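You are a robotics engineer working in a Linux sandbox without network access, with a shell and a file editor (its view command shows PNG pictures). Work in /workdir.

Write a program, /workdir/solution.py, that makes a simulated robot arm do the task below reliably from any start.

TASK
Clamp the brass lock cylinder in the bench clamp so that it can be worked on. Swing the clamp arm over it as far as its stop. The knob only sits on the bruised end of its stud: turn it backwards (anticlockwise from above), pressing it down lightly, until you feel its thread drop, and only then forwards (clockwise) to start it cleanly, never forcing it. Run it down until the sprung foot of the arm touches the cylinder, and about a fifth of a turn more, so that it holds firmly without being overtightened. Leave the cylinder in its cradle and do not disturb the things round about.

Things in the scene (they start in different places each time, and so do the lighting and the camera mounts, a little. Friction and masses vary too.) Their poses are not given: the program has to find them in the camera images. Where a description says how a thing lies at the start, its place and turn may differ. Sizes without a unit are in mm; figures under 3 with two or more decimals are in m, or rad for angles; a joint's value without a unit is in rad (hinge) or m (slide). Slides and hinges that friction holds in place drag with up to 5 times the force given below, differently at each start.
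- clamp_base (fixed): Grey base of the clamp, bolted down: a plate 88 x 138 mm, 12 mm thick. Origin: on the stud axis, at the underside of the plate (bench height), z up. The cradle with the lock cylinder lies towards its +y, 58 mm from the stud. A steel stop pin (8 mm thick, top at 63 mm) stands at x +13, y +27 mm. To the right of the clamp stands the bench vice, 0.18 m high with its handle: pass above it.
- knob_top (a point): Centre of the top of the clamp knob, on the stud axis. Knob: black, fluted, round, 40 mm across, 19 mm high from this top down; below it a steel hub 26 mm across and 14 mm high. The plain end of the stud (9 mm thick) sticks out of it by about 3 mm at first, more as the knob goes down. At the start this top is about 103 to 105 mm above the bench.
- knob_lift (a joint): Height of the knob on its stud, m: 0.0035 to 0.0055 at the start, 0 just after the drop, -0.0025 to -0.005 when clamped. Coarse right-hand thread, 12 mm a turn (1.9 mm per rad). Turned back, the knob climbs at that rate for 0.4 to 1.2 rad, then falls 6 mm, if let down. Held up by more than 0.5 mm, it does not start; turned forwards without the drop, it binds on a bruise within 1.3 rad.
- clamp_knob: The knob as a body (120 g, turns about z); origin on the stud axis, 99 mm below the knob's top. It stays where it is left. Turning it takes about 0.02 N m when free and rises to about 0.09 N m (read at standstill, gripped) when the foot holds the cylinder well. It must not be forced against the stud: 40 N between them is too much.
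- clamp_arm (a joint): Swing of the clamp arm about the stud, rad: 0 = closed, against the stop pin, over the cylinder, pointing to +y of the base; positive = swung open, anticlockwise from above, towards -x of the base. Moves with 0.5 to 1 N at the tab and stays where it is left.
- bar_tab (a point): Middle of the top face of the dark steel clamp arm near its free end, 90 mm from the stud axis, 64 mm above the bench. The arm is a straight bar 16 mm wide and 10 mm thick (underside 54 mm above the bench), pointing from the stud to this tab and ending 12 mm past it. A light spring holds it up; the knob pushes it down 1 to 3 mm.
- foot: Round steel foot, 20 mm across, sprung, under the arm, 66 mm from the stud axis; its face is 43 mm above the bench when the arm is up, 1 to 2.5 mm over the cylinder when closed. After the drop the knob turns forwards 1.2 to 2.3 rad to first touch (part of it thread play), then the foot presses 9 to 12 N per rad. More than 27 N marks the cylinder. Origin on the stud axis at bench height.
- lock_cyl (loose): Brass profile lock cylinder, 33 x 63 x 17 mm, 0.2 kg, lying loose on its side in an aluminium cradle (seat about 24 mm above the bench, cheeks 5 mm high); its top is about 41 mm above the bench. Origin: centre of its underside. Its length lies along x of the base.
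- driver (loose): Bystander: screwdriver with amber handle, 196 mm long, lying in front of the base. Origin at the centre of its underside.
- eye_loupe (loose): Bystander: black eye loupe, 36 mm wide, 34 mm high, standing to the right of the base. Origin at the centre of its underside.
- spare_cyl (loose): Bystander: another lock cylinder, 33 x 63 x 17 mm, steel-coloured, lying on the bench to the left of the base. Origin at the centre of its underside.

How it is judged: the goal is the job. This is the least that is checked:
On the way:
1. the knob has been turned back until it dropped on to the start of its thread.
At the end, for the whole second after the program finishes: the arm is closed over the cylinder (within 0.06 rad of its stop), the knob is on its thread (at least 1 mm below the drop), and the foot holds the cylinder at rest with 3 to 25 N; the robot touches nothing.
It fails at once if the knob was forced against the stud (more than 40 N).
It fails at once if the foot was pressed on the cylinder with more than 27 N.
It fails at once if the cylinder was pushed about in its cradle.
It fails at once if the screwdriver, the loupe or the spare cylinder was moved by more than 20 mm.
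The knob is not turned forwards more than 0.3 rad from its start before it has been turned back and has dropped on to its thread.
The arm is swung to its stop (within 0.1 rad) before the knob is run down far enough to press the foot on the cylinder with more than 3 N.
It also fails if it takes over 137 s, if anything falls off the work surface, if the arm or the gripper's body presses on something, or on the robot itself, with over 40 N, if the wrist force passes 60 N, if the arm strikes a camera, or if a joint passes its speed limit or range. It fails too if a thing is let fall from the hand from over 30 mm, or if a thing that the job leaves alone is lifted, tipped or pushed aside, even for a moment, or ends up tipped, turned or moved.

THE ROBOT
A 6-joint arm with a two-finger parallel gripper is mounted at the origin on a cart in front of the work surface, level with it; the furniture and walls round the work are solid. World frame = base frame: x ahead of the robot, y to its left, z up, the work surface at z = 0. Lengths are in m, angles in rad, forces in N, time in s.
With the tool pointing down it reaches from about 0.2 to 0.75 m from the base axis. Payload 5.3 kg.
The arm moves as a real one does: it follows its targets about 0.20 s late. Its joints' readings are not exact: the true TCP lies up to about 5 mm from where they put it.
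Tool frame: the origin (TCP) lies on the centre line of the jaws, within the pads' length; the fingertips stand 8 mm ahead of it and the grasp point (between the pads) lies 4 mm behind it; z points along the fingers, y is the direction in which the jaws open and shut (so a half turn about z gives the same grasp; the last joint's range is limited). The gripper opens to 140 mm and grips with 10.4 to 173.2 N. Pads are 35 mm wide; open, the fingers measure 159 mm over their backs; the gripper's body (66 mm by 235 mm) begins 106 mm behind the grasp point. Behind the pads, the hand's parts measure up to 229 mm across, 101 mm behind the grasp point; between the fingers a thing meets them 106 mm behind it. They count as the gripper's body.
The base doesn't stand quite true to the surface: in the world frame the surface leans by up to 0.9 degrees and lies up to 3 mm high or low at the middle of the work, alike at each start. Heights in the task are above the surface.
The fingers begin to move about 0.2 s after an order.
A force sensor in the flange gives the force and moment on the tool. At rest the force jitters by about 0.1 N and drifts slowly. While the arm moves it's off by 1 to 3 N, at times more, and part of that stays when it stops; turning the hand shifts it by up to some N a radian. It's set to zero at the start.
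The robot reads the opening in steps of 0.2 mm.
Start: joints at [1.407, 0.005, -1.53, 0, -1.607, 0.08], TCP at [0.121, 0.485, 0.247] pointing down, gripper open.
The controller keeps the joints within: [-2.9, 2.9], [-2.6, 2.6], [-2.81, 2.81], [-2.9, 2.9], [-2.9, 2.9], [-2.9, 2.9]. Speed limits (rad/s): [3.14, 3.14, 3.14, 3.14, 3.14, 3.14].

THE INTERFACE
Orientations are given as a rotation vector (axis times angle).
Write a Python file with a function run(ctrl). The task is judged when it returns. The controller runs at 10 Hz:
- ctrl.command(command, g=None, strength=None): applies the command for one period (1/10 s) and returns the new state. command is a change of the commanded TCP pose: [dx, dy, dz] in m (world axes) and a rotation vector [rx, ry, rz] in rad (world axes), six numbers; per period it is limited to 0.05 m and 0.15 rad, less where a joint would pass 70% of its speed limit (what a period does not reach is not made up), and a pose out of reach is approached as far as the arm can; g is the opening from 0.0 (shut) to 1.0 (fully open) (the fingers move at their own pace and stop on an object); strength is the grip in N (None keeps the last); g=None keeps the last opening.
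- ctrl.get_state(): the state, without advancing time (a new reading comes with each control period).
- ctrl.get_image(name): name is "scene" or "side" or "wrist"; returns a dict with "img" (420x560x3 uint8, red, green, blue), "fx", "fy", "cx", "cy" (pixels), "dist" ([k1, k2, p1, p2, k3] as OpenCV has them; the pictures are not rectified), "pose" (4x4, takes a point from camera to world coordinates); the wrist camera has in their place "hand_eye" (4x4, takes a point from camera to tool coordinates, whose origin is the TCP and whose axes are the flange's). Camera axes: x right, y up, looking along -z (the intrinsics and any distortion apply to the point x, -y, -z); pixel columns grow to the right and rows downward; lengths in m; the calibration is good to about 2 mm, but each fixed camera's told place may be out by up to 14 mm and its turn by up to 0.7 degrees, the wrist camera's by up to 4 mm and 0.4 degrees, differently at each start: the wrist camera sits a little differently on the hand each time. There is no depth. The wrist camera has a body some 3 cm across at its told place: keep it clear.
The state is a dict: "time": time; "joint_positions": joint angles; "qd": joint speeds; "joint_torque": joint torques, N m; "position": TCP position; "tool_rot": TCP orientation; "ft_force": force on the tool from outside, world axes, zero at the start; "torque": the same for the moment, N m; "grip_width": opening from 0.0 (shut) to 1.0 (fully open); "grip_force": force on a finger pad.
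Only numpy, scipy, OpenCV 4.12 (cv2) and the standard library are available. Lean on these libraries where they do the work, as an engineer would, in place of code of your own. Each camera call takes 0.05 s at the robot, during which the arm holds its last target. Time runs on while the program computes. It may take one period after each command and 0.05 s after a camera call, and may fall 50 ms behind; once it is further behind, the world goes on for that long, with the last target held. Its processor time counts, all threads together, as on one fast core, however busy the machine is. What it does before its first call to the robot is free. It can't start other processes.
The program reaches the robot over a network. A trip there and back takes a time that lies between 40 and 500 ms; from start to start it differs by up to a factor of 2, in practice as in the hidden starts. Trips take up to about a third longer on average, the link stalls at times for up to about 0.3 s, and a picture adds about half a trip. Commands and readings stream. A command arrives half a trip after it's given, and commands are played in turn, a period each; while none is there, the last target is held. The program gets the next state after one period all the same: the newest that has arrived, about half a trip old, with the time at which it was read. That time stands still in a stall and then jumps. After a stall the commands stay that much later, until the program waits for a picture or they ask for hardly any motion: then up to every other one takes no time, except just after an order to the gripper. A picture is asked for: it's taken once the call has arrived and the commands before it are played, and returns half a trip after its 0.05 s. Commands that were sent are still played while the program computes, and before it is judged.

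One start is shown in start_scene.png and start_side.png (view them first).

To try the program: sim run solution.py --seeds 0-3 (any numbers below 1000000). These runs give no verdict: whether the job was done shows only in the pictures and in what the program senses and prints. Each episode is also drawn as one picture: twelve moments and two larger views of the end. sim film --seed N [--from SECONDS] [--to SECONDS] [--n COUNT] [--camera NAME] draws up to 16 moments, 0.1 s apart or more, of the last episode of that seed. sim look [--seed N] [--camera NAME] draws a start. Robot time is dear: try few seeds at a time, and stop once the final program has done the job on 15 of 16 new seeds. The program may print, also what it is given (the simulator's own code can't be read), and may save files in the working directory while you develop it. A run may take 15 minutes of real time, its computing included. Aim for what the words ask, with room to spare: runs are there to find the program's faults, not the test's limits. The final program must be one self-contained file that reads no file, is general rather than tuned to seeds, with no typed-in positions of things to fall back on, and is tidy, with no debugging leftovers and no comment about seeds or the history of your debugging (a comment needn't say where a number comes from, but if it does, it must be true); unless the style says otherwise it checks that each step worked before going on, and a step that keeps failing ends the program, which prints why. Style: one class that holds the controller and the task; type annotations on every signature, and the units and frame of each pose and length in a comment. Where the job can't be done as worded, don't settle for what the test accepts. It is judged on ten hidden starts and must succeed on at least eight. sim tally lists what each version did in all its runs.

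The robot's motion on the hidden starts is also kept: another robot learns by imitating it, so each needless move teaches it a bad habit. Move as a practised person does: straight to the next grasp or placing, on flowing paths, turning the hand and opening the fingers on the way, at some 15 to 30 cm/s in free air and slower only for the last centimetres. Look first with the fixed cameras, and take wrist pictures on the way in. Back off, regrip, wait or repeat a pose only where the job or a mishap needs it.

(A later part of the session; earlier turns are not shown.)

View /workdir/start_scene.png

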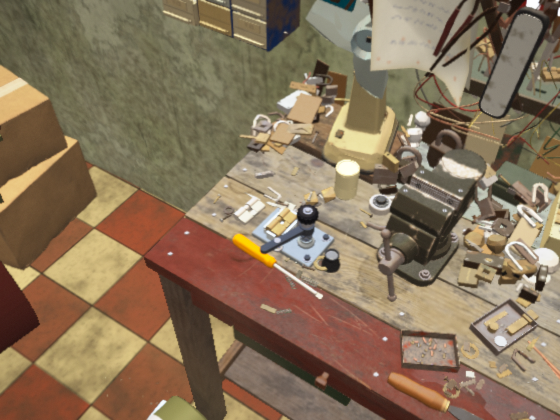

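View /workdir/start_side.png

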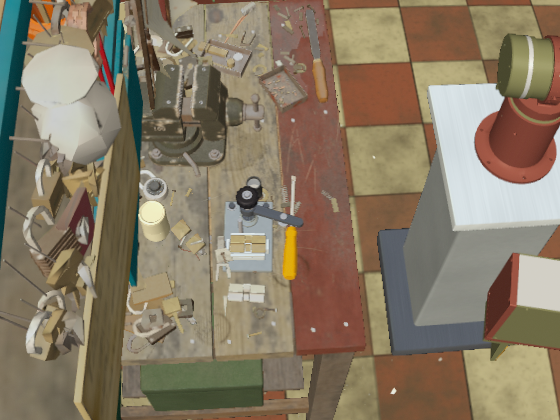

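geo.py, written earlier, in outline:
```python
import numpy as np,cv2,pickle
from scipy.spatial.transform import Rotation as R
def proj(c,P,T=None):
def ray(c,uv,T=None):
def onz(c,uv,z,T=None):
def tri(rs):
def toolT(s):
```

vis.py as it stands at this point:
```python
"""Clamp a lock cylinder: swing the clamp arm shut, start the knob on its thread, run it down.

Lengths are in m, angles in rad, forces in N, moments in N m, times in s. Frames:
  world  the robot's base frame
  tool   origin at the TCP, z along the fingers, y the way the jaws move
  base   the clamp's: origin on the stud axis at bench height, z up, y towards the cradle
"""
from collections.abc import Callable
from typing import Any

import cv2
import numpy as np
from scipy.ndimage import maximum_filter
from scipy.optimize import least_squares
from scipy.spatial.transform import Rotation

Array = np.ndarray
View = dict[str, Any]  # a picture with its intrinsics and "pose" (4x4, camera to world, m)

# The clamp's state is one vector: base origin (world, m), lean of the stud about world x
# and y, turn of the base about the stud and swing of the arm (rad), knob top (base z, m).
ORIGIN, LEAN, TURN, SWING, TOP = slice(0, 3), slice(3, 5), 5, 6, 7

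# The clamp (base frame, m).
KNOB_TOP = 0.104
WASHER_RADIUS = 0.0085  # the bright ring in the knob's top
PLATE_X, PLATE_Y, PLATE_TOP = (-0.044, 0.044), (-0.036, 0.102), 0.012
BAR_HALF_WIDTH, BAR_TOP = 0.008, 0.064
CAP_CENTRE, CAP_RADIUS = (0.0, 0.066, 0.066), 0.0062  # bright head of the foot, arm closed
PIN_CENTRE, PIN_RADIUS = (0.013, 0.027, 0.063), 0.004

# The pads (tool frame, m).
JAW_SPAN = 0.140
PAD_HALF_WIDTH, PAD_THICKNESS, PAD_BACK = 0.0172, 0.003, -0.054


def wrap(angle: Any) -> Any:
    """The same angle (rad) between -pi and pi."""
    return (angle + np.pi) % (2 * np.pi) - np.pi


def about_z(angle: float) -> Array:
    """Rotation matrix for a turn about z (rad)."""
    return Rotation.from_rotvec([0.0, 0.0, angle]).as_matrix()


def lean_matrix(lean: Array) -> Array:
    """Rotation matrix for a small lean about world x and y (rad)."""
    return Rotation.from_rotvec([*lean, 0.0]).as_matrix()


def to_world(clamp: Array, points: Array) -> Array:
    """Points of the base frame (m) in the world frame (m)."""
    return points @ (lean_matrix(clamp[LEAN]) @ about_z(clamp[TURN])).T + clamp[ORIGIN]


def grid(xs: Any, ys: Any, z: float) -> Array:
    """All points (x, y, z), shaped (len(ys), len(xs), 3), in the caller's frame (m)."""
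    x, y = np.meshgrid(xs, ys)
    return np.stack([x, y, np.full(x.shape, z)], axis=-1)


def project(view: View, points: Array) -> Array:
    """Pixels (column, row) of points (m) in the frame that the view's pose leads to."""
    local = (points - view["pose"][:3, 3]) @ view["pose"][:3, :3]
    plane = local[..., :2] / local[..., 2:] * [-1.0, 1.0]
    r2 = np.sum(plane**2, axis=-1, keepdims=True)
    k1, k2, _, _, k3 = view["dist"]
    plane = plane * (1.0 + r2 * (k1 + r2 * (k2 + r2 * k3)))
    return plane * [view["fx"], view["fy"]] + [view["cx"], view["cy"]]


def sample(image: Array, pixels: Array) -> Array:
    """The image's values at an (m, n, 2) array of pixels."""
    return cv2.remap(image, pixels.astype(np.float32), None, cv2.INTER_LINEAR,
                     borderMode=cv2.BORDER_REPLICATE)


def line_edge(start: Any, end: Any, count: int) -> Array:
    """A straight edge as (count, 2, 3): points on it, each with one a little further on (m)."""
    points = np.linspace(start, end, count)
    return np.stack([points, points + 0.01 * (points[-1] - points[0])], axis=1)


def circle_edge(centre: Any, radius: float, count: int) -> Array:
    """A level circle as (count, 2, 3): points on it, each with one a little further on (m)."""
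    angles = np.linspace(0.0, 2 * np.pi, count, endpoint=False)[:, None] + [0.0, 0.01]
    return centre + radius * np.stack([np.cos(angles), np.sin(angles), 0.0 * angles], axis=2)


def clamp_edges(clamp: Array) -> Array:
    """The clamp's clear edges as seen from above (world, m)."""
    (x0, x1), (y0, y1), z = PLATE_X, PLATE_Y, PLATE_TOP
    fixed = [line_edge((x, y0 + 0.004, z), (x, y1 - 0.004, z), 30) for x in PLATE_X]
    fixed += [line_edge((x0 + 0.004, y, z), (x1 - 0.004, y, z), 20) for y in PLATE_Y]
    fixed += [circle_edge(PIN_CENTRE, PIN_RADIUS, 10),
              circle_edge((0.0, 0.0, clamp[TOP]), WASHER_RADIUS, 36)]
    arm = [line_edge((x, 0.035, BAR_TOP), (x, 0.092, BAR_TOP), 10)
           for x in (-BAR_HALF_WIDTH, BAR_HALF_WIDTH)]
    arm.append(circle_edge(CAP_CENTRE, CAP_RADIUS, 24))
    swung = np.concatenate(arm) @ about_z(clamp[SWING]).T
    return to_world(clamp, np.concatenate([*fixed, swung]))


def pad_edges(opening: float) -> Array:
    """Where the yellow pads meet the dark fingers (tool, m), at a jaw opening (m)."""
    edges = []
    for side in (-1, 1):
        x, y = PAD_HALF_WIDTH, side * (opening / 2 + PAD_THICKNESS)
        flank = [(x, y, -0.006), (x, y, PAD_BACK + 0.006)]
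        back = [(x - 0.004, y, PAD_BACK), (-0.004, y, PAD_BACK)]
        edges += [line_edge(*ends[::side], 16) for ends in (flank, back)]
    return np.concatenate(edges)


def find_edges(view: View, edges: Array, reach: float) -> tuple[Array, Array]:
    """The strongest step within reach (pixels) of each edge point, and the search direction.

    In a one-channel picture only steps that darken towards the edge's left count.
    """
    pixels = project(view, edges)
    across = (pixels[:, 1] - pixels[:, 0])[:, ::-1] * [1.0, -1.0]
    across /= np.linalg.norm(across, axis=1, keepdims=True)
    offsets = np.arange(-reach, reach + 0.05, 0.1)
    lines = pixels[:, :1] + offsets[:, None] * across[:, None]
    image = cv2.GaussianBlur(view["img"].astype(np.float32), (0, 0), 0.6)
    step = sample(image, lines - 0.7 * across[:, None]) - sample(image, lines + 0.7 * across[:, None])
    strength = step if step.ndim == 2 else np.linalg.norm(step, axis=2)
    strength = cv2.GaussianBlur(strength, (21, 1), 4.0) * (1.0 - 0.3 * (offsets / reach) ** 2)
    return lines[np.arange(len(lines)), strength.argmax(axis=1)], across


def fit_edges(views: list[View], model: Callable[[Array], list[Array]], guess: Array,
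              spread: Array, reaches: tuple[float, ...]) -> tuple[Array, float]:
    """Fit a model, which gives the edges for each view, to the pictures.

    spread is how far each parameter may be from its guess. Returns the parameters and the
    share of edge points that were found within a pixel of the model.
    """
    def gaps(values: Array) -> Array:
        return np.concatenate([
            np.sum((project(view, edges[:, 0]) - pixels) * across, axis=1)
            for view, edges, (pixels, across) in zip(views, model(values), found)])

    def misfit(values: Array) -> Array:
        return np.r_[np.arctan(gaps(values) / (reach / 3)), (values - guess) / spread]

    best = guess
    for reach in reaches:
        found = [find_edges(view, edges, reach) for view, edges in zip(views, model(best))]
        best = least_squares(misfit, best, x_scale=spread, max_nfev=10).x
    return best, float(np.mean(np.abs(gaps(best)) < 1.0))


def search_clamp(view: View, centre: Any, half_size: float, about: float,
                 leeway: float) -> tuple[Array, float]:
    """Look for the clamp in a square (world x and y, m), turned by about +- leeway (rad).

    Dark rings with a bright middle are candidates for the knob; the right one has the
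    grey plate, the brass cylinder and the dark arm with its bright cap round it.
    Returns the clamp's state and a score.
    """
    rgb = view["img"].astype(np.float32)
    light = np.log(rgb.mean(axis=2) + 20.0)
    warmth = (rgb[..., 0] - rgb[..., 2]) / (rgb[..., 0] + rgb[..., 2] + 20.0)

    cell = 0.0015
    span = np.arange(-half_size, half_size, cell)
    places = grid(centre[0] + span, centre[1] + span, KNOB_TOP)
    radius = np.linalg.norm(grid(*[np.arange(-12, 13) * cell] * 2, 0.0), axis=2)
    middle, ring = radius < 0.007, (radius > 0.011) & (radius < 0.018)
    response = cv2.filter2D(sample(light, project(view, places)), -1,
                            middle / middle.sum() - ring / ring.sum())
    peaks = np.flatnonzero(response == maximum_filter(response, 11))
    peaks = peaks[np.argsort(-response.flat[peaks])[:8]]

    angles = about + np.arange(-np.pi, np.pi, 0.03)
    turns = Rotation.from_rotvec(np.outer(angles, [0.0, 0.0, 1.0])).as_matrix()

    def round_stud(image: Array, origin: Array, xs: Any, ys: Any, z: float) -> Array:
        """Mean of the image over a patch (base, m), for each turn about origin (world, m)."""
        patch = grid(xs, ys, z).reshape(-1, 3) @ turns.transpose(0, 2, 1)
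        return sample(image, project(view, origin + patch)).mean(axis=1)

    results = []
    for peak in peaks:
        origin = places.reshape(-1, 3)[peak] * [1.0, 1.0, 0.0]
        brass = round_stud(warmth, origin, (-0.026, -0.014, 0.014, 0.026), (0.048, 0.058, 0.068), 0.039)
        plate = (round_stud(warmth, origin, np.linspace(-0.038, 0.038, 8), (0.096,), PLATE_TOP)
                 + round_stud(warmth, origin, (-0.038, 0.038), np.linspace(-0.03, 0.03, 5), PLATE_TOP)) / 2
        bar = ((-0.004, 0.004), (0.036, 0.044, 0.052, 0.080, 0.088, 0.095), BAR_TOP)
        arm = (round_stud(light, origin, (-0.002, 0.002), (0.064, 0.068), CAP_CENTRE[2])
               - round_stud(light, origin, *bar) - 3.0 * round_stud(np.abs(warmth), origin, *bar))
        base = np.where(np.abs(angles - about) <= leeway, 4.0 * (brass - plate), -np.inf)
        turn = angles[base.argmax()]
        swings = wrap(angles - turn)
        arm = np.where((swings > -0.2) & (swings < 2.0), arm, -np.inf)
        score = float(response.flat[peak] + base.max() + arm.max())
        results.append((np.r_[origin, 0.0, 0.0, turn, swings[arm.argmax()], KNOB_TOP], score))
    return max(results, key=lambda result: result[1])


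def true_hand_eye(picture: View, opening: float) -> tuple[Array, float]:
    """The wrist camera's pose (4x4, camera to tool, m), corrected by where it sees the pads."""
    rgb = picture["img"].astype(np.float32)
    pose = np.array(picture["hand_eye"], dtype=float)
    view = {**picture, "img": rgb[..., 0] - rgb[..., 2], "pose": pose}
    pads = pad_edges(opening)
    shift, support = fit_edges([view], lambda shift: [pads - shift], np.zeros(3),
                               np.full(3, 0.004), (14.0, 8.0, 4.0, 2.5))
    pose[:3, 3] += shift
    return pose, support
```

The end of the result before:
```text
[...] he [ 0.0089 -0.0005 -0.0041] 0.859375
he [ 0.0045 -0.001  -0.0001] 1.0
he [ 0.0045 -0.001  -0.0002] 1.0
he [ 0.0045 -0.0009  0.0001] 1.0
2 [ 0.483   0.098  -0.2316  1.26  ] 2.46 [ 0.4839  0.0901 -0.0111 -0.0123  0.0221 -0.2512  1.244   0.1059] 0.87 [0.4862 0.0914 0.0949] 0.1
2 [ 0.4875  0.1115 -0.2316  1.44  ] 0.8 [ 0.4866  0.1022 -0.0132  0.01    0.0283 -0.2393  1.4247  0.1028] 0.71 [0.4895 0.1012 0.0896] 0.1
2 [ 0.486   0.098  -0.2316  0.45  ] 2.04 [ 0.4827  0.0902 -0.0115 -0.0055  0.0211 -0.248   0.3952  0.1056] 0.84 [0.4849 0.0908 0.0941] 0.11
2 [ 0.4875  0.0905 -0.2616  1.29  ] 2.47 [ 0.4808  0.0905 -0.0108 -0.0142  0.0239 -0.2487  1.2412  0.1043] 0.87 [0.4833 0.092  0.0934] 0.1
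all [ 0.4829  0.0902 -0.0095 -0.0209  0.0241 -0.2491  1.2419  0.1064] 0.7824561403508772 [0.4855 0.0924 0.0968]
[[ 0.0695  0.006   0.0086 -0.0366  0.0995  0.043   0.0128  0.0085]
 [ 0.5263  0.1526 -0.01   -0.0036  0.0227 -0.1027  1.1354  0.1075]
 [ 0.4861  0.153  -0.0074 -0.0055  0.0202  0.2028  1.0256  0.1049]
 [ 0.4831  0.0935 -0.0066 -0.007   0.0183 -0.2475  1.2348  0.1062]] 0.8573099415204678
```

```bash
cd /workdir; python3 - <<'E'
s=open('vis.py').read()
s=s.replace("PLATE_X, PLATE_Y, PLATE_TOP = (-0.044, 0.044), (-0.036, 0.102), 0.012","PLATE_X, PLATE_Y, PLATE_TOP = (-0.043, 0.043), (-0.037, 0.099), 0.012  # top face as seen")
s=s.replace("(0.0, 0.066, 0.066), 0.0062","(0.0, 0.066, 0.069), 0.006").replace("0.0085  #","0.0086  #")
open('vis.py','w').write(s)
E
cat > exp.py <<'E'

PERIOD=.1; LEAD=.012/(2*np.pi)
SPREAD=np.array([.01,.01,.01,.02,.02,.1,.1,.001])
from scipy.interpolate import BPoly
import pickle
np.set_printoptions(precision=4,suppress=True,linewidth=150)
class J:
    def __init__(s,c):
        s.c=c;s.st=c.get_state();s.t=np.r_[s.st['position'],0,0,0];s.t[5]=s.yaw();s.log=[];s.ph='';s.V=[];s.he=None;s.B=np.zeros((3,6))
    def yaw(s):
        M=Rotation.from_rotvec(s.st['tool_rot']).as_matrix();return s.t[5]+wrap(np.arctan2(M[1,0],M[0,0])-s.t[5])
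    def raw(s):return np.r_[s.st['ft_force'],s.st['torque']]
    def w(s):y=s.yaw();return s.raw()-np.array([1,np.cos(y),np.sin(y)])@s.B
    def step(s,p=None,g=None):
        p=s.t if p is None else p
        O=lambda p:lean_matrix(p[3:5])@about_z(p[5])
        s.st=s.c.command(np.r_[p[:3]-s.t[:3],Rotation.from_matrix(O(p)@O(s.t).T).as_rotvec()],g,16.);s.t=p.copy()
        s.log.append(dict(ph=s.ph,t=s.t.copy(),s=s.st,yaw=s.yaw(),w=s.w(),raw=s.raw()))
    def hold(s,n,g=None):
        o=[]
        for _ in range(n):s.step(None,g);g=None;o.append(s.w())
        return np.mean(o,0)
    def bez(s,*P):return BPoly(np.array([s.t,*P])[:,None],[0,1])(np.linspace(0,1,80))
    def follow(s,P,v,g=None):
        d=np.diff(P,axis=0);ds=np.maximum(np.linalg.norm(d[:,:3],axis=1),abs(d[:,5])*.2)+1e-9;S=np.r_[0,np.cumsum(ds)]
        cap=np.broadcast_to(v,len(P)).copy();cap[[0,-1]]=0
        sp=np.sqrt(np.min(cap**2+2*.45*abs(S[:,None]-S),axis=1));T=np.r_[0,np.cumsum(2*ds/(sp[1:]+sp[:-1]))]
        for t in np.linspace(0,T[-1],int(np.ceil(T[-1]/.1))+1)[1:]:
            s.step(np.array([np.interp(t,T,c) for c in P.T]),g);g=None
    def look(s,g,half,lee):
        s.hold(3);im=s.c.get_image('wrist');s.st=s.c.get_state()
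        if s.he is None:s.he,sp=true_hand_eye(im,s.st['grip_width']*.14);print('he',sp)
        T=np.eye(4);T[:3,:3]=Rotation.from_rotvec(s.st['tool_rot']).as_matrix();T[:3,3]=s.st['position']
        v={**im,'pose':T@s.he};s.V.append(v)
        g,sc=search_clamp(v,g[:2],half,g[5],lee)
        f,sp=fit_edges([v],lambda x:[clamp_edges(x)],g,SPREAD,(7,4,2.5,2));print(g,sc,f,sp,to_world(f,np.array([0,0,f[7]])));return f
    def go(s):
        k=np.mean([search_clamp(s.c.get_image(n),(.45,0),.33,0,np.pi)[0] for n in('scene','side')],0)
        push=lambda a,z=.06:np.r_[to_world(k,about_z(a)@[-.0255,.089,z]),k[3:5],k[5]+a]
        s.ph='app';p=push(k[6]+.13,.125);s.follow(s.bez(p+[0,0,.04,0,0,0],p),.28,.45)
        k=s.look(k,.04,.4)
        s.ph='push';a=k[6]+.07
        P=np.r_[s.bez(push(a+.12,.06),push(a)),[push(x) for x in np.linspace(a,.03,80)[1:]]]
        s.follow(P,.12,0.);s.hold(5);f0=s.hold(3);u=about_z(k[5])[:,0];a=.03;s.ph='creep'
        while a>-.08 and -(s.w()-f0)[:3]@u<4:a-=.005;s.step(push(a))
        print('stop',a);s.hold(6)
        knob=lambda z:np.r_[to_world(k,np.array([0,0,k[7]+z])),k[3:5],y0]
        y0=s.yaw()+s.st['joint_positions'][5]+2.85-1.5;print('y0',y0)
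        s.ph='over';n=len(s.log)
        s.follow(s.bez(push(.12,.075),push(.1,.15),knob(.035),knob(.025)),.28);s.hold(3,.45)
        k=s.look(k,.02,.15)
        s.ph='down';s.follow(s.bez(knob(.01),knob(-.012)),.1);s.hold(6)
        L=s.log[n+7:];y=np.array([l['yaw'] for l in L]);W=np.array([l['raw'] for l in L]);A=np.c_[y*0+1,np.cos(y),np.sin(y)]
        s.B=np.linalg.lstsq(A,W,rcond=None)[0]
        c=np.linalg.lstsq(np.c_[y*0+1,np.exp(1j*y)],W[:,0]+1j*W[:,1],rcond=None)[0];c=np.r_[c,1j*c[1]];s.B[:,0]=c.real;s.B[:,1]=c.imag;s.B[:,2]=[W[-4:,2].mean(),0,0];print(s.B)
        s.ph='grip';s.hold(14,0.)
        ax=lean_matrix(k[3:5])[:,2]
        def turn(dy,dz):
            w=s.w();p=s.t.copy();p[5]+=dy;p[:3]+=ax*dz;p[:2]+=np.clip(w[:2]*8e-6,-1e-4,1e-4);s.step(p)
            if np.abs(w[:3]).max()>28:raise RuntimeError('force')
        s.ph='press'
        for _ in range(40):
            if s.w()[2]>2.5:break
            turn(0,-5e-5)
        for _ in range(10):turn(0,0)
        s.ph='back'
        for _ in range(45):turn(.03,.03*LEAD+8e-6*(s.w()[2]-4))
        for _ in range(8):turn(0,0)
        s.ph='sink'
        for _ in range(70):
            if s.w()[2]>2:break
            turn(0,-1.2e-4)
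        for _ in range(8):turn(0,0)
        s.ph='fwd'
        for _ in range(77):turn(-.04,-.04*LEAD+8e-6*(s.w()[2]-3))
        s.ph='end';s.hold(14);s.hold(12,.45)
        s.ph='free';s.follow(s.bez(s.t+[0,0,0,0,0,3.0]),.15)
def run(c):
    j=J(c)
    try:j.go()
    finally:pickle.dump((j.log,j.V),open('/workdir/d/e.pkl','wb'))
E
cat vis.py exp.py > e1.py; sim run e1.py --seeds 0
cat > pl.py <<'E'
from geo import *
import sys
L=pickle.load(open(sys.argv[1],'rb'))[0]
ph=None
for l in L:
    if l['ph']!=ph:ph=l['ph'];print(ph,round(l['s']['time'],1),end='; ')
a,b=(float(sys.argv[2]),float(sys.argv[3])) if len(sys.argv)>2 else (0,999)
L=[l for l in L if a<l['s']['time']<b]
t=[l['s']['time'] for l in L];T=np.array([l['t'] for l in L]);P=np.array([l['s']['position'] for l in L]);W=np.array([l['w'] for l in L])
plot([('yaw',[T[:,5],[l['yaw'] for l in L]]),('z',np.clip([T[:,2]*1e3,P[:,2]*1e3],70,95)),('err',(P-T[:,:3]).T.clip(-.002,.002)*1e3),('xy',(T[:,:2]-T[-30,:2]).T.clip(-.003,.003)*1e3),('Fxy',W[:,:2].T),('Fz',W[:,2]),('Tz',W[:,5]),('Txy',W[:,3:5].T),('g',np.clip([l['s']['grip_width']*140 for l in L],35,45)),('gf',[l['s']['grip_force'] for l in L])],t,'d/pl.png')
E
python3 pl.py d/e.pkl 4 99
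```

View /workdir/d/pl.png

```text
seed 0: ran (47.86 s, 0.24 s of it while the program computed)
  peaks (forces smoothed over 0.04 s; joint_speed as a share of its limit): {'wrist_N': 22.92, 'joint_speed': 0.47}
  printed:
    he 1.0
    [ 0.5263  0.1565  0.      0.      0.     -0.0882  1.11    0.104 ] 2.5989997386932373 [ 0.5266  0.1528 -0.0077 -0.0024  0.0209 -0.1016  1.1252  0.1052] 0.8842105263157894 [0.5288 0.153  0.0975]
    stop -0.045000000000000005
    y0 1.8553945840363948
    [ 0.5276  0.1568  0.      0.      0.     -0.0632 -0.03    0.104 ] 2.552046060562134 [ 0.526   0.1527 -0.0076 -0.0001  0.0209 -0.1017  0.0054  0.1058] 0.9105263157894737 [0.5282 0.1527 0.0982]
    [[-2.0071 -7.6803  0.0156 -0.2498  0.0702 -0.0785]
     [ 8.0704  0.1123  0.      0.031  -0.3139  0.0005]
     [-0.1123  8.0704  0.      0.2733 -0.0488  0.0811]]
seed 0 drawn, picture: /workdir/pics/film_8_0.png
1 run
app 1.0; push 4.2; creep 7.9; over 10.0; down 13.4; grip 14.6; press 16.0; back 18.7; sink 24.0; fwd 31.6; end 39.3; free 41.9;
```

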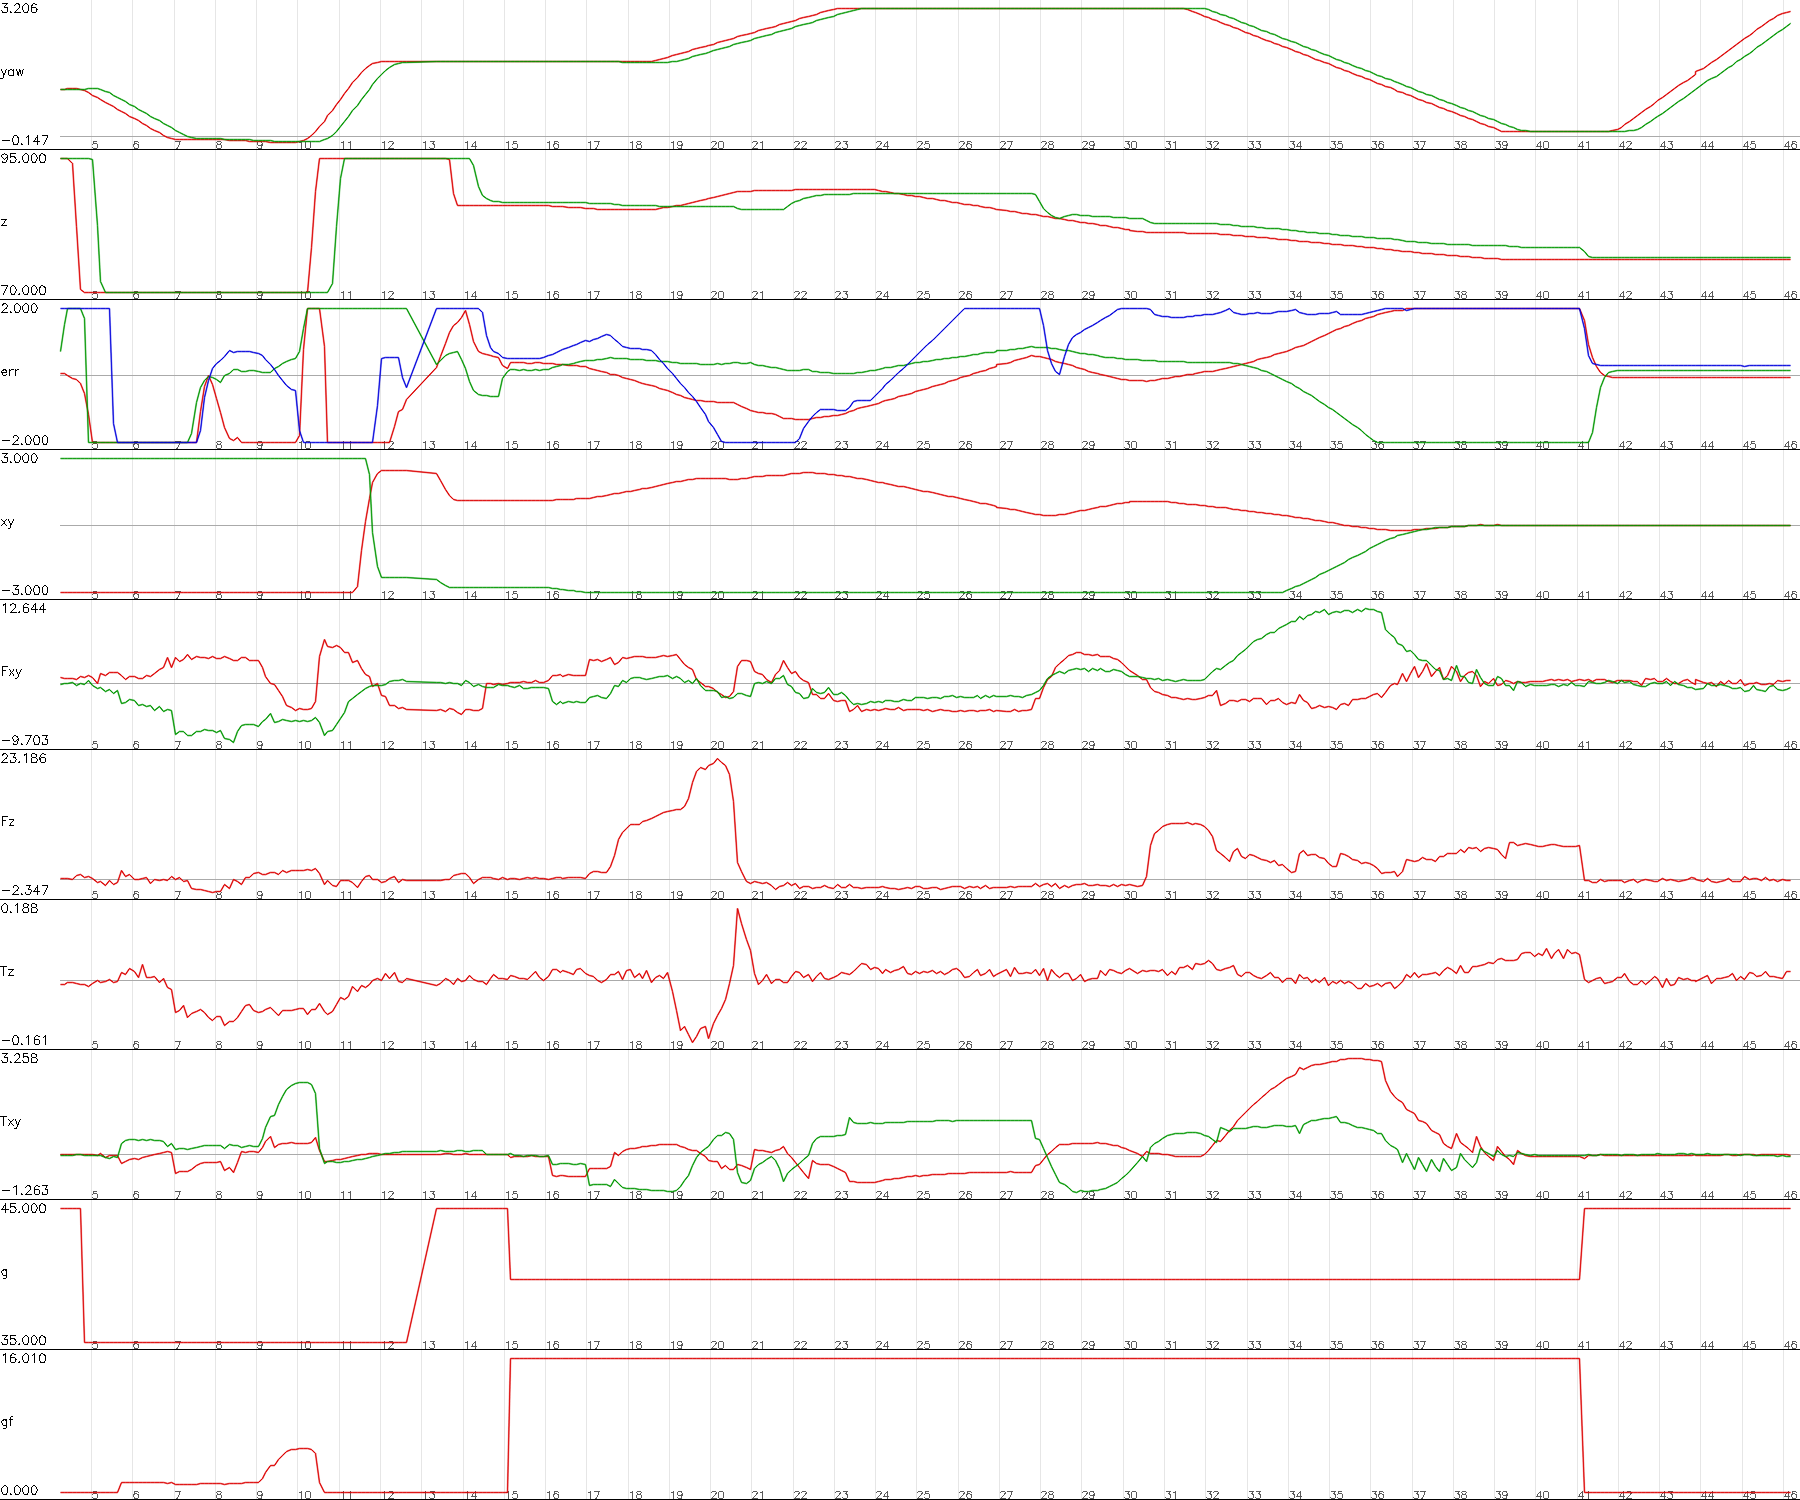

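```bash
cd /workdir; cp d/e.pkl d/e0.pkl; cat > tb.py <<'E'
from geo import *
import sys
np.set_printoptions(precision=2,suppress=True,linewidth=200,floatmode='fixed',sign=' ')
L=pickle.load(open(sys.argv[1],'rb'))[0];L=[l for l in L if float(sys.argv[2])<l['s']['time']<float(sys.argv[3])]
p0=L[0]['t'][:3];q0=L[0]['s']['joint_positions']
for l in L[::int(sys.argv[4])]:
    s=l['s'];print(f"{s['time']:.1f} {l['ph'][:6]:6} {l['t'][5]:.2f} {l['yaw']:.2f}",(l['t'][:3]-p0)*1e3,(s['position']-p0)*1e3,l['w'][:3].round(1),f"{l['w'][5]:.3f} {s['grip_force']:.1f}",*([(s['joint_positions']-q0)[:5]*1e3] if len(sys.argv)>5 else []))
E
python3 tb.py d/e0.pkl 7.3 10.6 2; python3 tb.py d/e0.pkl 14.6 42 3 q
```

View /workdir/pics/film_8_0.png

```text
7.3 push   -0.07 -0.01 [ 0.00  0.00  0.00] [-6.65 -3.18 -4.35] [ 4.90 -8.70 -0.10] -0.097 0.9
7.5 push   -0.07 -0.06 [ 0.00  0.00  0.00] [-2.49 -0.81 -3.09] [ 4.50 -8.00 -1.80] -0.081 0.9
7.7 push   -0.07 -0.07 [ 0.00  0.00  0.00] [-0.36 -0.16 -0.68] [ 4.30 -7.60 -2.10] -0.083 1.0
7.9 creep  -0.08 -0.07 [ 0.45  0.09 -0.01] [ 0.16  0.02  0.18] [ 4.50 -7.70 -2.30] -0.104 1.0
8.1 creep  -0.09 -0.07 [ 1.36  0.28 -0.03] [ 0.24  0.05  0.40] [ 4.20 -7.80 -2.30] -0.094 1.0
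8.3 creep  -0.10 -0.07 [ 2.27  0.45 -0.05] [ 0.38  0.50  0.67] [ 4.20 -9.30 -1.70] -0.106 1.0
8.5 creep  -0.11 -0.08 [ 3.18  0.61 -0.07] [ 1.32  0.77  0.62] [ 3.90 -7.90 -0.30] -0.097 1.1
8.7 creep  -0.12 -0.09 [ 4.09  0.77 -0.09] [ 1.90  0.88  0.61] [ 4.40 -6.70  0.40] -0.066 1.1
8.9 creep  -0.13 -0.10 [ 5.01  0.91 -0.11] [ 2.79  1.03  0.58] [ 3.90 -6.80  1.10] -0.079 1.1
9.1 creep  -0.14 -0.11 [ 5.92  1.05 -0.13] [ 3.62  1.12  0.46] [ 2.80 -6.30  1.00] -0.082 1.7
9.3 creep  -0.15 -0.12 [ 6.84  1.17 -0.15] [ 3.78  1.24  0.16] [ 0.10 -4.90  1.40] -0.072 3.1
9.5 creep  -0.15 -0.13 [ 6.84  1.17 -0.15] [ 3.90  1.43 -0.16] [-1.10 -6.20  1.00] -0.091 3.8
9.7 creep  -0.15 -0.14 [ 6.84  1.17 -0.15] [ 4.02  1.58 -0.44] [-3.60 -6.20  1.30] -0.079 4.8
9.9 creep  -0.15 -0.15 [ 6.84  1.17 -0.15] [ 4.07  1.66 -0.61] [-4.40 -6.10  1.80] -0.076 5.1
10.1 over   -0.10 -0.15 [ 3.32  0.27  5.65] [ 4.08  1.68 -0.64] [-4.30 -6.10  1.70] -0.074 5.2
10.3 over   0.03 -0.15 [-0.80 -4.13 25.83] [ 4.08  1.68 -0.64] [-4.00 -6.10  1.70] -0.077 5.1
10.5 over   0.24 -0.13 [ -0.31 -13.59  45.53] [ 3.70  1.34 -0.55] [ 4.50 -6.50  1.10] -0.062 1.1
14.7 grip   1.86 1.86 [ 0.00  0.00  0.00] [ 0.58 -0.63  0.83] [ 0.10 -0.60  0.40] 0.004 0.0 [ 0.00  0.00  0.00  0.00  0.00]
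15.0 grip   1.86 1.86 [ 0.00  0.00  0.00] [ 0.29 -0.12  0.53] [-0.10 -0.30  0.30] 0.003 0.0 [ 0.01  0.25 -0.19  1.41  0.18]
15.3 grip   1.86 1.86 [ 0.00  0.00  0.00] [ 0.36  0.15  0.48] [ 0.20 -0.60  0.30] 0.009 16.0 [ 0.00  0.26 -0.22  1.98  0.61]
15.6 grip   1.86 1.86 [ 0.00  0.00  0.00] [ 0.36  0.15  0.48] [ 0.20 -0.80  0.40] 0.003 16.0 [-0.00  0.26 -0.23  1.98  0.61]
15.9 grip   1.86 1.86 [ 0.00  0.00  0.00] [ 0.36  0.15  0.48] [ 0.30 -0.70  0.30] 0.006 16.0 [ 0.00  0.26 -0.23  1.98  0.62]
16.2 press  1.86 1.86 [ 0.01 -0.02 -0.15] [ 0.34  0.21  0.47] [ 1.40 -2.90  0.30] 0.027 16.0 [-0.02  0.26 -0.22  2.17  0.62]
16.4 press  1.86 1.86 [ 0.04 -0.09 -0.30] [ 0.34  0.21  0.48] [ 1.20 -3.20  0.20] 0.025 16.0 [-0.03  0.26 -0.22  2.17  0.62]
16.8 press  1.86 1.86 [ 0.07 -0.17 -0.45] [ 0.34  0.21  0.47] [ 1.30 -3.00  0.30] 0.029 16.0 [-0.03  0.26 -0.22  2.17  0.62]
17.1 press  1.86 1.86 [ 0.10 -0.24 -0.60] [ 0.29  0.19  0.40] [ 4.00 -2.30  1.20] 0.011 16.0 [-0.02  0.25 -0.40  2.16  0.72]
17.4 press  1.86 1.86 [ 0.19 -0.29 -0.75] [ 0.28  0.18  0.40] [ 3.80 -2.30  1.30] -0.007 16.0 [-0.03  0.24 -0.40  2.16  0.71]
17.7 press  1.86 1.86 [ 0.28 -0.34 -0.85] [ 0.30  0.15  0.22] [ 3.30 -0.20  4.70] 0.015 16.0 [-0.15  0.22 -0.79  2.24  1.22]
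18.0 press  1.86 1.85 [ 0.37 -0.34 -0.85] [ 0.28  0.14 -0.03] [ 4.20  0.30  9.80] 0.026 16.0 [-0.67  0.69 -0.70  2.93  1.31]
18.3 press  1.86 1.85 [ 0.48 -0.32 -0.85] [ 0.27  0.13 -0.07] [  4.50   1.00  10.60] 0.017 16.0 [-0.73  0.76 -0.69  3.00  1.31]
18.6 press  1.86 1.85 [ 0.59 -0.30 -0.85] [ 0.27  0.13 -0.11] [  4.40   0.90  11.70] -0.005 16.0 [-0.74  0.85 -0.67  3.01  1.32]
18.9 back   1.95 1.85 [ 0.70 -0.28 -0.49] [ 0.27  0.13 -0.14] [  4.70   1.20  12.90] 0.003 16.0 [-0.74  0.93 -0.65  3.01  1.33]
19.2 back   2.04 1.87 [ 0.82 -0.25 -0.10] [ 0.25  0.12 -0.20] [  5.00   1.10  13.40] -0.079 16.0 [-0.75  1.03 -0.65  3.01  1.32]
19.5 back   2.13 1.95 [ 0.93 -0.23  0.30] [ 0.22  0.11 -0.21] [  2.80   0.50  15.50] -0.141 16.0 [-0.74  1.05 -0.66  3.01  1.25]
19.8 back   2.22 2.04 [ 0.98 -0.22  0.82] [ 0.21  0.11 -0.16] [ 0.20 -0.20 21.30] -0.125 16.0 [-0.74  1.00 -0.61  3.00  1.15]
20.1 back   2.31 2.13 [ 0.99 -0.24  1.41] [ 0.18  0.08 -0.16] [-0.90 -1.20 22.20] -0.112 16.0 [-0.75  0.99 -0.63  2.98  1.09]
20.4 back   2.40 2.22 [ 0.97 -0.28  2.02] [ 0.14  0.07 -0.19] [-2.40 -2.20 21.70] -0.051 16.0 [-0.75  1.01 -0.66  2.99  1.05]
20.7 back   2.49 2.31 [ 0.93 -0.33  2.55] [ 0.05  0.03 -0.52] [ 2.90 -1.60  3.30] 0.188 16.0 [-0.76  1.46 -0.83  3.00  1.22]
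21.0 back   2.58 2.40 [ 1.02 -0.37  2.66] [-0.04 -0.01 -0.81] [ 3.60 -2.10 -0.70] 0.078 16.0 [-0.78  1.94 -0.89  3.00  1.24]
21.3 back   2.67 2.49 [ 1.08 -0.39  2.72] [-0.05 -0.11 -0.82] [ 1.60  0.10 -0.70] -0.000 16.0 [-1.04  1.94 -0.91  3.12  1.19]
21.6 back   2.76 2.58 [ 1.10 -0.38  2.78] [-0.07 -0.17 -0.83] [ 1.60  0.90 -1.90] 0.003 16.0 [-1.13  1.94 -0.92  3.12  1.11]
21.9 back   2.85 2.67 [ 1.16 -0.36  2.82] [-0.14 -0.22 -0.18] [ 2.80 -0.10 -0.50] -0.005 16.0 [-1.14  1.93  0.42  3.09 -0.84]
22.1 back   2.94 2.76 [ 1.22 -0.38  2.88] [-0.11 -0.23  0.99] [ 1.00 -1.60 -1.80] 0.019 16.0 [-1.16  1.94  2.84  3.04 -4.00]
22.5 back   3.03 2.86 [ 1.23 -0.43  2.92] [-0.07 -0.33  1.69] [-1.70 -0.70 -1.60] -0.003 16.0 [-1.40  1.94  4.32  3.11 -5.88]
22.8 back   3.12 2.95 [ 1.18 -0.46  2.96] [-0.06 -0.38  1.94] [-2.40 -1.40 -1.10] 0.004 16.0 [-1.49  1.95  4.84  3.10 -6.58]
23.1 back   3.21 3.04 [ 1.13 -0.49  3.00] [-0.07 -0.44  1.95] [-2.90 -1.80 -0.90] 0.012 16.0 [-1.59  1.95  4.86  3.09 -6.68]
23.4 back   3.21 3.13 [ 1.06 -0.53  3.00] [-0.01 -0.48  2.02] [-4.70 -2.80 -0.90] 0.015 16.0 [-1.66  1.95  5.01  3.07 -6.78]
23.7 back   3.21 3.20 [ 0.96 -0.60  3.00] [-0.02 -0.53  2.24] [-4.60 -3.40 -1.70] 0.043 16.0 [-1.73  1.95  5.45  3.05 -7.41]
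24.0 sink   3.21 3.21 [ 0.85 -0.68  2.88] [-0.02 -0.54  2.23] [-4.30 -3.00 -1.50] 0.032 16.0 [-1.75  1.95  5.45  3.05 -7.41]
24.2 sink   3.21 3.21 [ 0.74 -0.75  2.52] [-0.02 -0.54  2.24] [-4.10 -2.90 -1.40] 0.028 16.0 [-1.77  1.95  5.45  3.06 -7.41]
24.6 sink   3.21 3.21 [ 0.63 -0.82  2.16] [-0.02 -0.55  2.23] [-4.00 -2.90 -1.80] 0.028 16.0 [-1.78  1.95  5.45  3.07 -7.41]
24.9 sink   3.21 3.21 [ 0.53 -0.89  1.80] [-0.01 -0.55  2.24] [-4.30 -2.70 -1.60] 0.014 16.0 [-1.80  1.95  5.46  3.08 -7.41]
25.2 sink   3.21 3.21 [ 0.41 -0.95  1.44] [-0.02 -0.55  2.24] [-4.40 -2.40 -1.70] 0.023 16.0 [-1.81  1.95  5.46  3.09 -7.41]
25.5 sink   3.21 3.21 [ 0.30 -1.01  1.08] [-0.01 -0.56  2.24] [-4.40 -2.30 -1.50] 0.017 16.0 [-1.82  1.95  5.45  3.10 -7.41]
25.8 sink   3.21 3.21 [ 0.19 -1.06  0.72] [-0.01 -0.56  2.24] [-4.40 -2.10 -1.50] 0.020 16.0 [-1.83  1.95  5.45  3.09 -7.41]
26.1 sink   3.21 3.21 [ 0.07 -1.11  0.36] [-0.01 -0.56  2.24] [-4.40 -2.10 -1.30] 0.023 16.0 [-1.83  1.95  5.46  3.10 -7.41]
26.4 sink   3.21 3.21 [-0.04 -1.17  0.00] [-0.01 -0.56  2.23] [-4.50 -2.30 -1.40] 0.020 16.0 [-1.83  1.95  5.46  3.10 -7.41]
26.7 sink   3.21 3.21 [-0.16 -1.22 -0.36] [-0.01 -0.56  2.24] [-4.50 -1.90 -1.10] 0.017 16.0 [-1.84  1.95  5.46  3.11 -7.41]
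26.9 sink   3.21 3.21 [-0.28 -1.27 -0.72] [-0.01 -0.56  2.23] [-4.50 -2.10 -1.50] 0.014 16.0 [-1.84  1.96  5.46  3.11 -7.41]
27.3 sink   3.21 3.21 [-0.39 -1.32 -1.08] [-0.01 -0.56  2.23] [-4.60 -1.90 -1.20] 0.009 16.0 [-1.84  1.95  5.46  3.10 -7.41]
27.6 sink   3.21 3.21 [-0.51 -1.37 -1.44] [-0.01 -0.56  2.24] [-4.50 -2.20 -1.20] 0.018 16.0 [-1.84  1.95  5.46  3.11 -7.41]
27.9 sink   3.21 3.21 [-0.62 -1.41 -1.80] [-0.07 -0.59  2.06] [-2.40 -1.40 -0.80] 0.027 16.0 [-1.84  1.93  5.06  3.10 -7.03]
28.2 sink   3.21 3.21 [-0.67 -1.44 -2.16] [-0.18 -0.62 -1.42] [ 0.70  0.90 -0.70] -0.000 16.0 [-1.83  1.94 -2.15  3.12  2.19]
28.4 sink   3.21 3.21 [-0.64 -1.40 -2.52] [-0.27 -0.65 -2.51] [ 3.30  2.00 -1.60] 0.008 16.0 [-1.83  1.83 -4.57  3.13  5.13]
28.8 sink   3.21 3.21 [-0.55 -1.36 -2.88] [-0.28 -0.66 -1.76] [ 4.90  2.40 -1.10] -0.002 16.0 [-1.83 -0.51 -5.69  3.12  5.66]
29.1 sink   3.21 3.21 [-0.44 -1.30 -3.24] [-0.28 -0.66 -1.89] [ 4.90  2.60 -0.80] -0.004 16.0 [-1.82 -0.65 -6.13  3.12  6.17]
29.4 sink   3.21 3.21 [-0.33 -1.24 -3.60] [-0.28 -0.66 -2.04] [ 4.90  2.30 -0.90] 0.005 16.0 [-1.82 -0.65 -6.44  3.12  6.59]
29.7 sink   3.21 3.21 [-0.22 -1.19 -3.96] [-0.27 -0.66 -2.17] [ 4.60  2.00 -1.20] 0.029 16.0 [-1.83 -0.65 -6.70  3.11  6.95]
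30.0 sink   3.21 3.20 [-0.13 -1.13 -4.32] [-0.25 -0.65 -2.29] [ 3.50  2.10 -0.90] 0.017 16.0 [-1.83 -0.65 -6.96  3.12  7.34]
30.1 sink   3.21 3.20 [-0.06 -1.09 -4.68] [-0.23 -0.64 -2.37] [ 2.30  1.30 -0.90] 0.030 16.0 [-1.83 -0.65 -7.11  3.12  7.60]
30.6 sink   3.21 3.20 [-0.04 -1.07 -5.04] [-0.22 -0.64 -2.87] [ 0.80  0.90  0.50] 0.023 16.0 [-1.83  0.04 -7.37  3.12  8.26]
30.9 sink   3.21 3.20 [-0.05 -1.04 -5.16] [-0.18 -0.63 -3.37] [-1.40  0.90  9.30] 0.022 16.0 [-1.82  1.02 -7.29  3.11  8.63]
31.2 sink   3.21 3.20 [-0.09 -1.03 -5.16] [-0.17 -0.63 -3.43] [-2.30  0.50 10.80] 0.022 16.0 [-1.82  1.12 -7.29  3.10  8.70]
31.5 sink   3.21 3.20 [-0.15 -1.02 -5.16] [-0.16 -0.62 -3.44] [-2.60  0.70 10.80] 0.033 16.0 [-1.83  1.13 -7.29  3.11  8.72]
31.8 fwd    3.09 3.20 [-0.21 -1.00 -5.20] [-0.16 -0.62 -3.44] [-2.60  0.60 10.70] 0.043 16.0 [-1.83  1.13 -7.29  3.11  8.72]
32.1 fwd    2.97 3.16 [-0.27 -0.99 -5.25] [-0.17 -0.61 -3.45] [-2.00  1.50  9.30] 0.050 16.0 [-1.82  1.14 -7.30  3.13  8.74]
32.4 fwd    2.85 3.05 [-0.31 -0.94 -5.37] [-0.14 -0.55 -3.50] [-3.60  2.40  5.00] 0.025 16.0 [-1.80  1.18 -7.37  3.22  8.96]
32.7 fwd    2.73 2.93 [-0.39 -0.87 -5.57] [-0.14 -0.52 -3.71] [-2.70  3.80  5.40] 0.039 16.0 [-1.79  1.18 -7.78  3.28  9.55]
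33.0 fwd    2.61 2.82 [-0.46 -0.76 -5.74] [-0.12 -0.47 -3.93] [-2.60  5.60  4.00] 0.021 16.0 [-1.77  1.18 -8.23  3.35 10.22]
33.2 fwd    2.49 2.70 [-0.53 -0.60 -5.94] [-0.08 -0.42 -4.09] [-2.40  7.40  4.10] 0.007 16.0 [-1.75  1.18 -8.55  3.41 10.76]
33.6 fwd    2.37 2.57 [-0.60 -0.42 -6.15] [-0.05 -0.38 -4.31] [-2.90  8.50  3.20] 0.021 16.0 [-1.74  1.19 -9.00  3.47 11.48]
33.9 fwd    2.25 2.45 [-0.67 -0.21 -6.37] [ 0.00 -0.34 -4.48] [-3.10  9.60  2.80] -0.006 16.0 [-1.74  1.19 -9.34  3.51 12.08]
34.2 fwd    2.13 2.33 [-0.75  0.03 -6.62] [ 0.05 -0.30 -4.67] [-3.30 10.40  1.50] -0.010 16.0 [-1.73  1.20 -9.72  3.55 12.73]
34.5 fwd    2.01 2.21 [-0.82  0.29 -6.83] [ 0.12 -0.26 -5.02] [-3.20 11.40  4.50] 0.007 16.0 [-1.72  1.83 -9.72  3.57 13.18]
34.8 fwd    1.89 2.09 [-0.92  0.57 -7.01] [ 0.20 -0.22 -5.19] [-3.60 12.00  4.30] -0.007 16.0 [-1.71  2.12 -9.74  3.60 13.52]
35.1 fwd    1.77 1.97 [-1.01  0.86 -7.22] [ 0.28 -0.19 -5.36] [-3.90 11.90  2.60] -0.002 16.0 [-1.71  2.42 -9.76  3.61 13.86]
35.4 fwd    1.65 1.85 [-1.11  1.14 -7.44] [ 0.33 -0.16 -5.64] [-3.20 12.20  4.90] -0.009 16.0 [ -1.70   2.51 -10.22   3.61  14.65]
35.7 fwd    1.53 1.73 [-1.19  1.43 -7.64] [ 0.39 -0.14 -5.84] [-2.60 12.40  3.60] -0.022 16.0 [ -1.71   2.51 -10.65   3.61  15.39]
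36.0 fwd    1.41 1.61 [-1.25  1.73 -7.86] [ 0.46 -0.13 -5.98] [-2.20 12.30  3.20] -0.017 16.0 [ -1.72   2.52 -10.93   3.60  15.94]
36.3 fwd    1.29 1.49 [-1.30  2.02 -8.10] [ 0.53 -0.11 -6.16] [-2.20 11.90  1.30] -0.017 16.0 [ -1.72   2.53 -11.29   3.58  16.57]
36.6 fwd    1.17 1.37 [-1.34  2.26 -8.37] [ 0.58 -0.01 -6.29] [-0.00  7.70  1.50] -0.022 16.0 [ -1.44   2.53 -11.58   3.39  17.13]
36.9 fwd    1.05 1.25 [-1.33  2.42 -8.64] [ 0.64  0.01 -6.71] [ 0.40  5.40  3.90] 0.014 16.0 [ -1.37   3.20 -11.68   3.30  17.68]
37.2 fwd    0.93 1.13 [-1.30  2.55 -8.85] [ 0.71  0.01 -6.88] [ 1.00  4.10  3.70] 0.008 16.0 [ -1.36   3.51 -11.68   3.24  17.96]
37.5 fwd    0.81 1.01 [-1.25  2.65 -9.06] [ 0.78  0.01 -7.04] [ 1.30  3.10  3.80] 0.017 16.0 [ -1.37   3.81 -11.68   3.18  18.24]
37.8 fwd    0.69 0.89 [-1.21  2.71 -9.27] [ 0.85 -0.01 -7.18] [ 0.70  0.80  4.50] 0.025 16.0 [ -1.39   4.07 -11.68   3.12  18.50]
38.1 fwd    0.57 0.77 [-1.17  2.72 -9.45] [ 0.89 -0.09 -7.27] [ 2.00  3.10  5.00] 0.016 16.0 [ -1.38   4.28 -11.65   2.87  18.55]
38.4 fwd    0.45 0.65 [-1.14  2.77 -9.63] [ 0.96 -0.11 -7.39] [ 1.90  0.20  6.20] 0.019 16.0 [ -1.39   4.49 -11.66   2.80  18.79]
38.7 fwd    0.33 0.53 [-1.10  2.79 -9.78] [ 1.04 -0.18 -7.47] [-0.50  1.00  5.40] 0.039 16.0 [ -1.38   4.64 -11.69   2.55  19.01]
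39.0 fwd    0.21 0.41 [-1.11  2.80 -9.94] [ 1.07 -0.22 -7.46] [ 0.90 -0.30  5.90] 0.043 16.0 [ -1.41   4.63 -11.68   2.48  19.02]
39.3 end    0.13 0.29 [ -1.10   2.80 -10.05] [ 1.10 -0.31 -7.46] [ 0.50 -0.20  4.00] 0.050 16.0 [ -1.40   4.64 -11.70   2.23  19.03]
39.6 end    0.13 0.17 [ -1.10   2.80 -10.05] [ 1.12 -0.40 -7.75] [ 0.40  0.40  6.50] 0.055 16.0 [ -1.39   4.63 -12.35   1.98  19.87]
39.9 end    0.13 0.12 [ -1.10   2.80 -10.05] [ 1.12 -0.42 -7.82] [ 0.40 -0.10  6.80] 0.071 16.0 [ -1.40   4.63 -12.48   1.95  20.02]
40.2 end    0.13 0.12 [ -1.10   2.80 -10.05] [ 1.12 -0.42 -7.82] [ 0.50 -0.20  6.40] 0.065 16.0 [ -1.40   4.63 -12.49   1.95  20.03]
40.5 end    0.13 0.12 [ -1.10   2.80 -10.05] [ 1.12 -0.42 -7.82] [ 0.50 -0.20  6.70] 0.070 16.0 [ -1.40   4.63 -12.49   1.95  20.03]
40.8 end    0.13 0.12 [ -1.10   2.80 -10.05] [ 1.12 -0.42 -7.82] [ 0.60 -0.30  6.30] 0.079 16.0 [ -1.40   4.63 -12.49   1.95  20.02]
41.1 end    0.13 0.12 [ -1.10   2.80 -10.05] [ 1.12 -0.43 -7.82] [ 0.80 -0.40  6.50] 0.068 16.0 [ -1.41   4.63 -12.49   1.95  20.03]
41.4 end    0.13 0.12 [ -1.10   2.80 -10.05] [-0.60  1.08 -9.69] [ 0.50  0.30 -0.50] -0.001 0.0 [  2.20   6.73 -14.02   2.00  20.03]
41.7 end    0.13 0.13 [ -1.10   2.80 -10.05] [-1.12  2.74 -9.78] [ 0.70  0.30 -0.40] -0.010 0.0 [  5.36   6.88 -14.03   2.00  20.02]
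42.0 free   0.17 0.13 [ -1.10   2.80 -10.05] [-1.17  2.94 -9.78] [ 0.60  0.10 -0.20] 0.006 0.0 [  5.75   6.88 -14.03   2.00  20.03]
```

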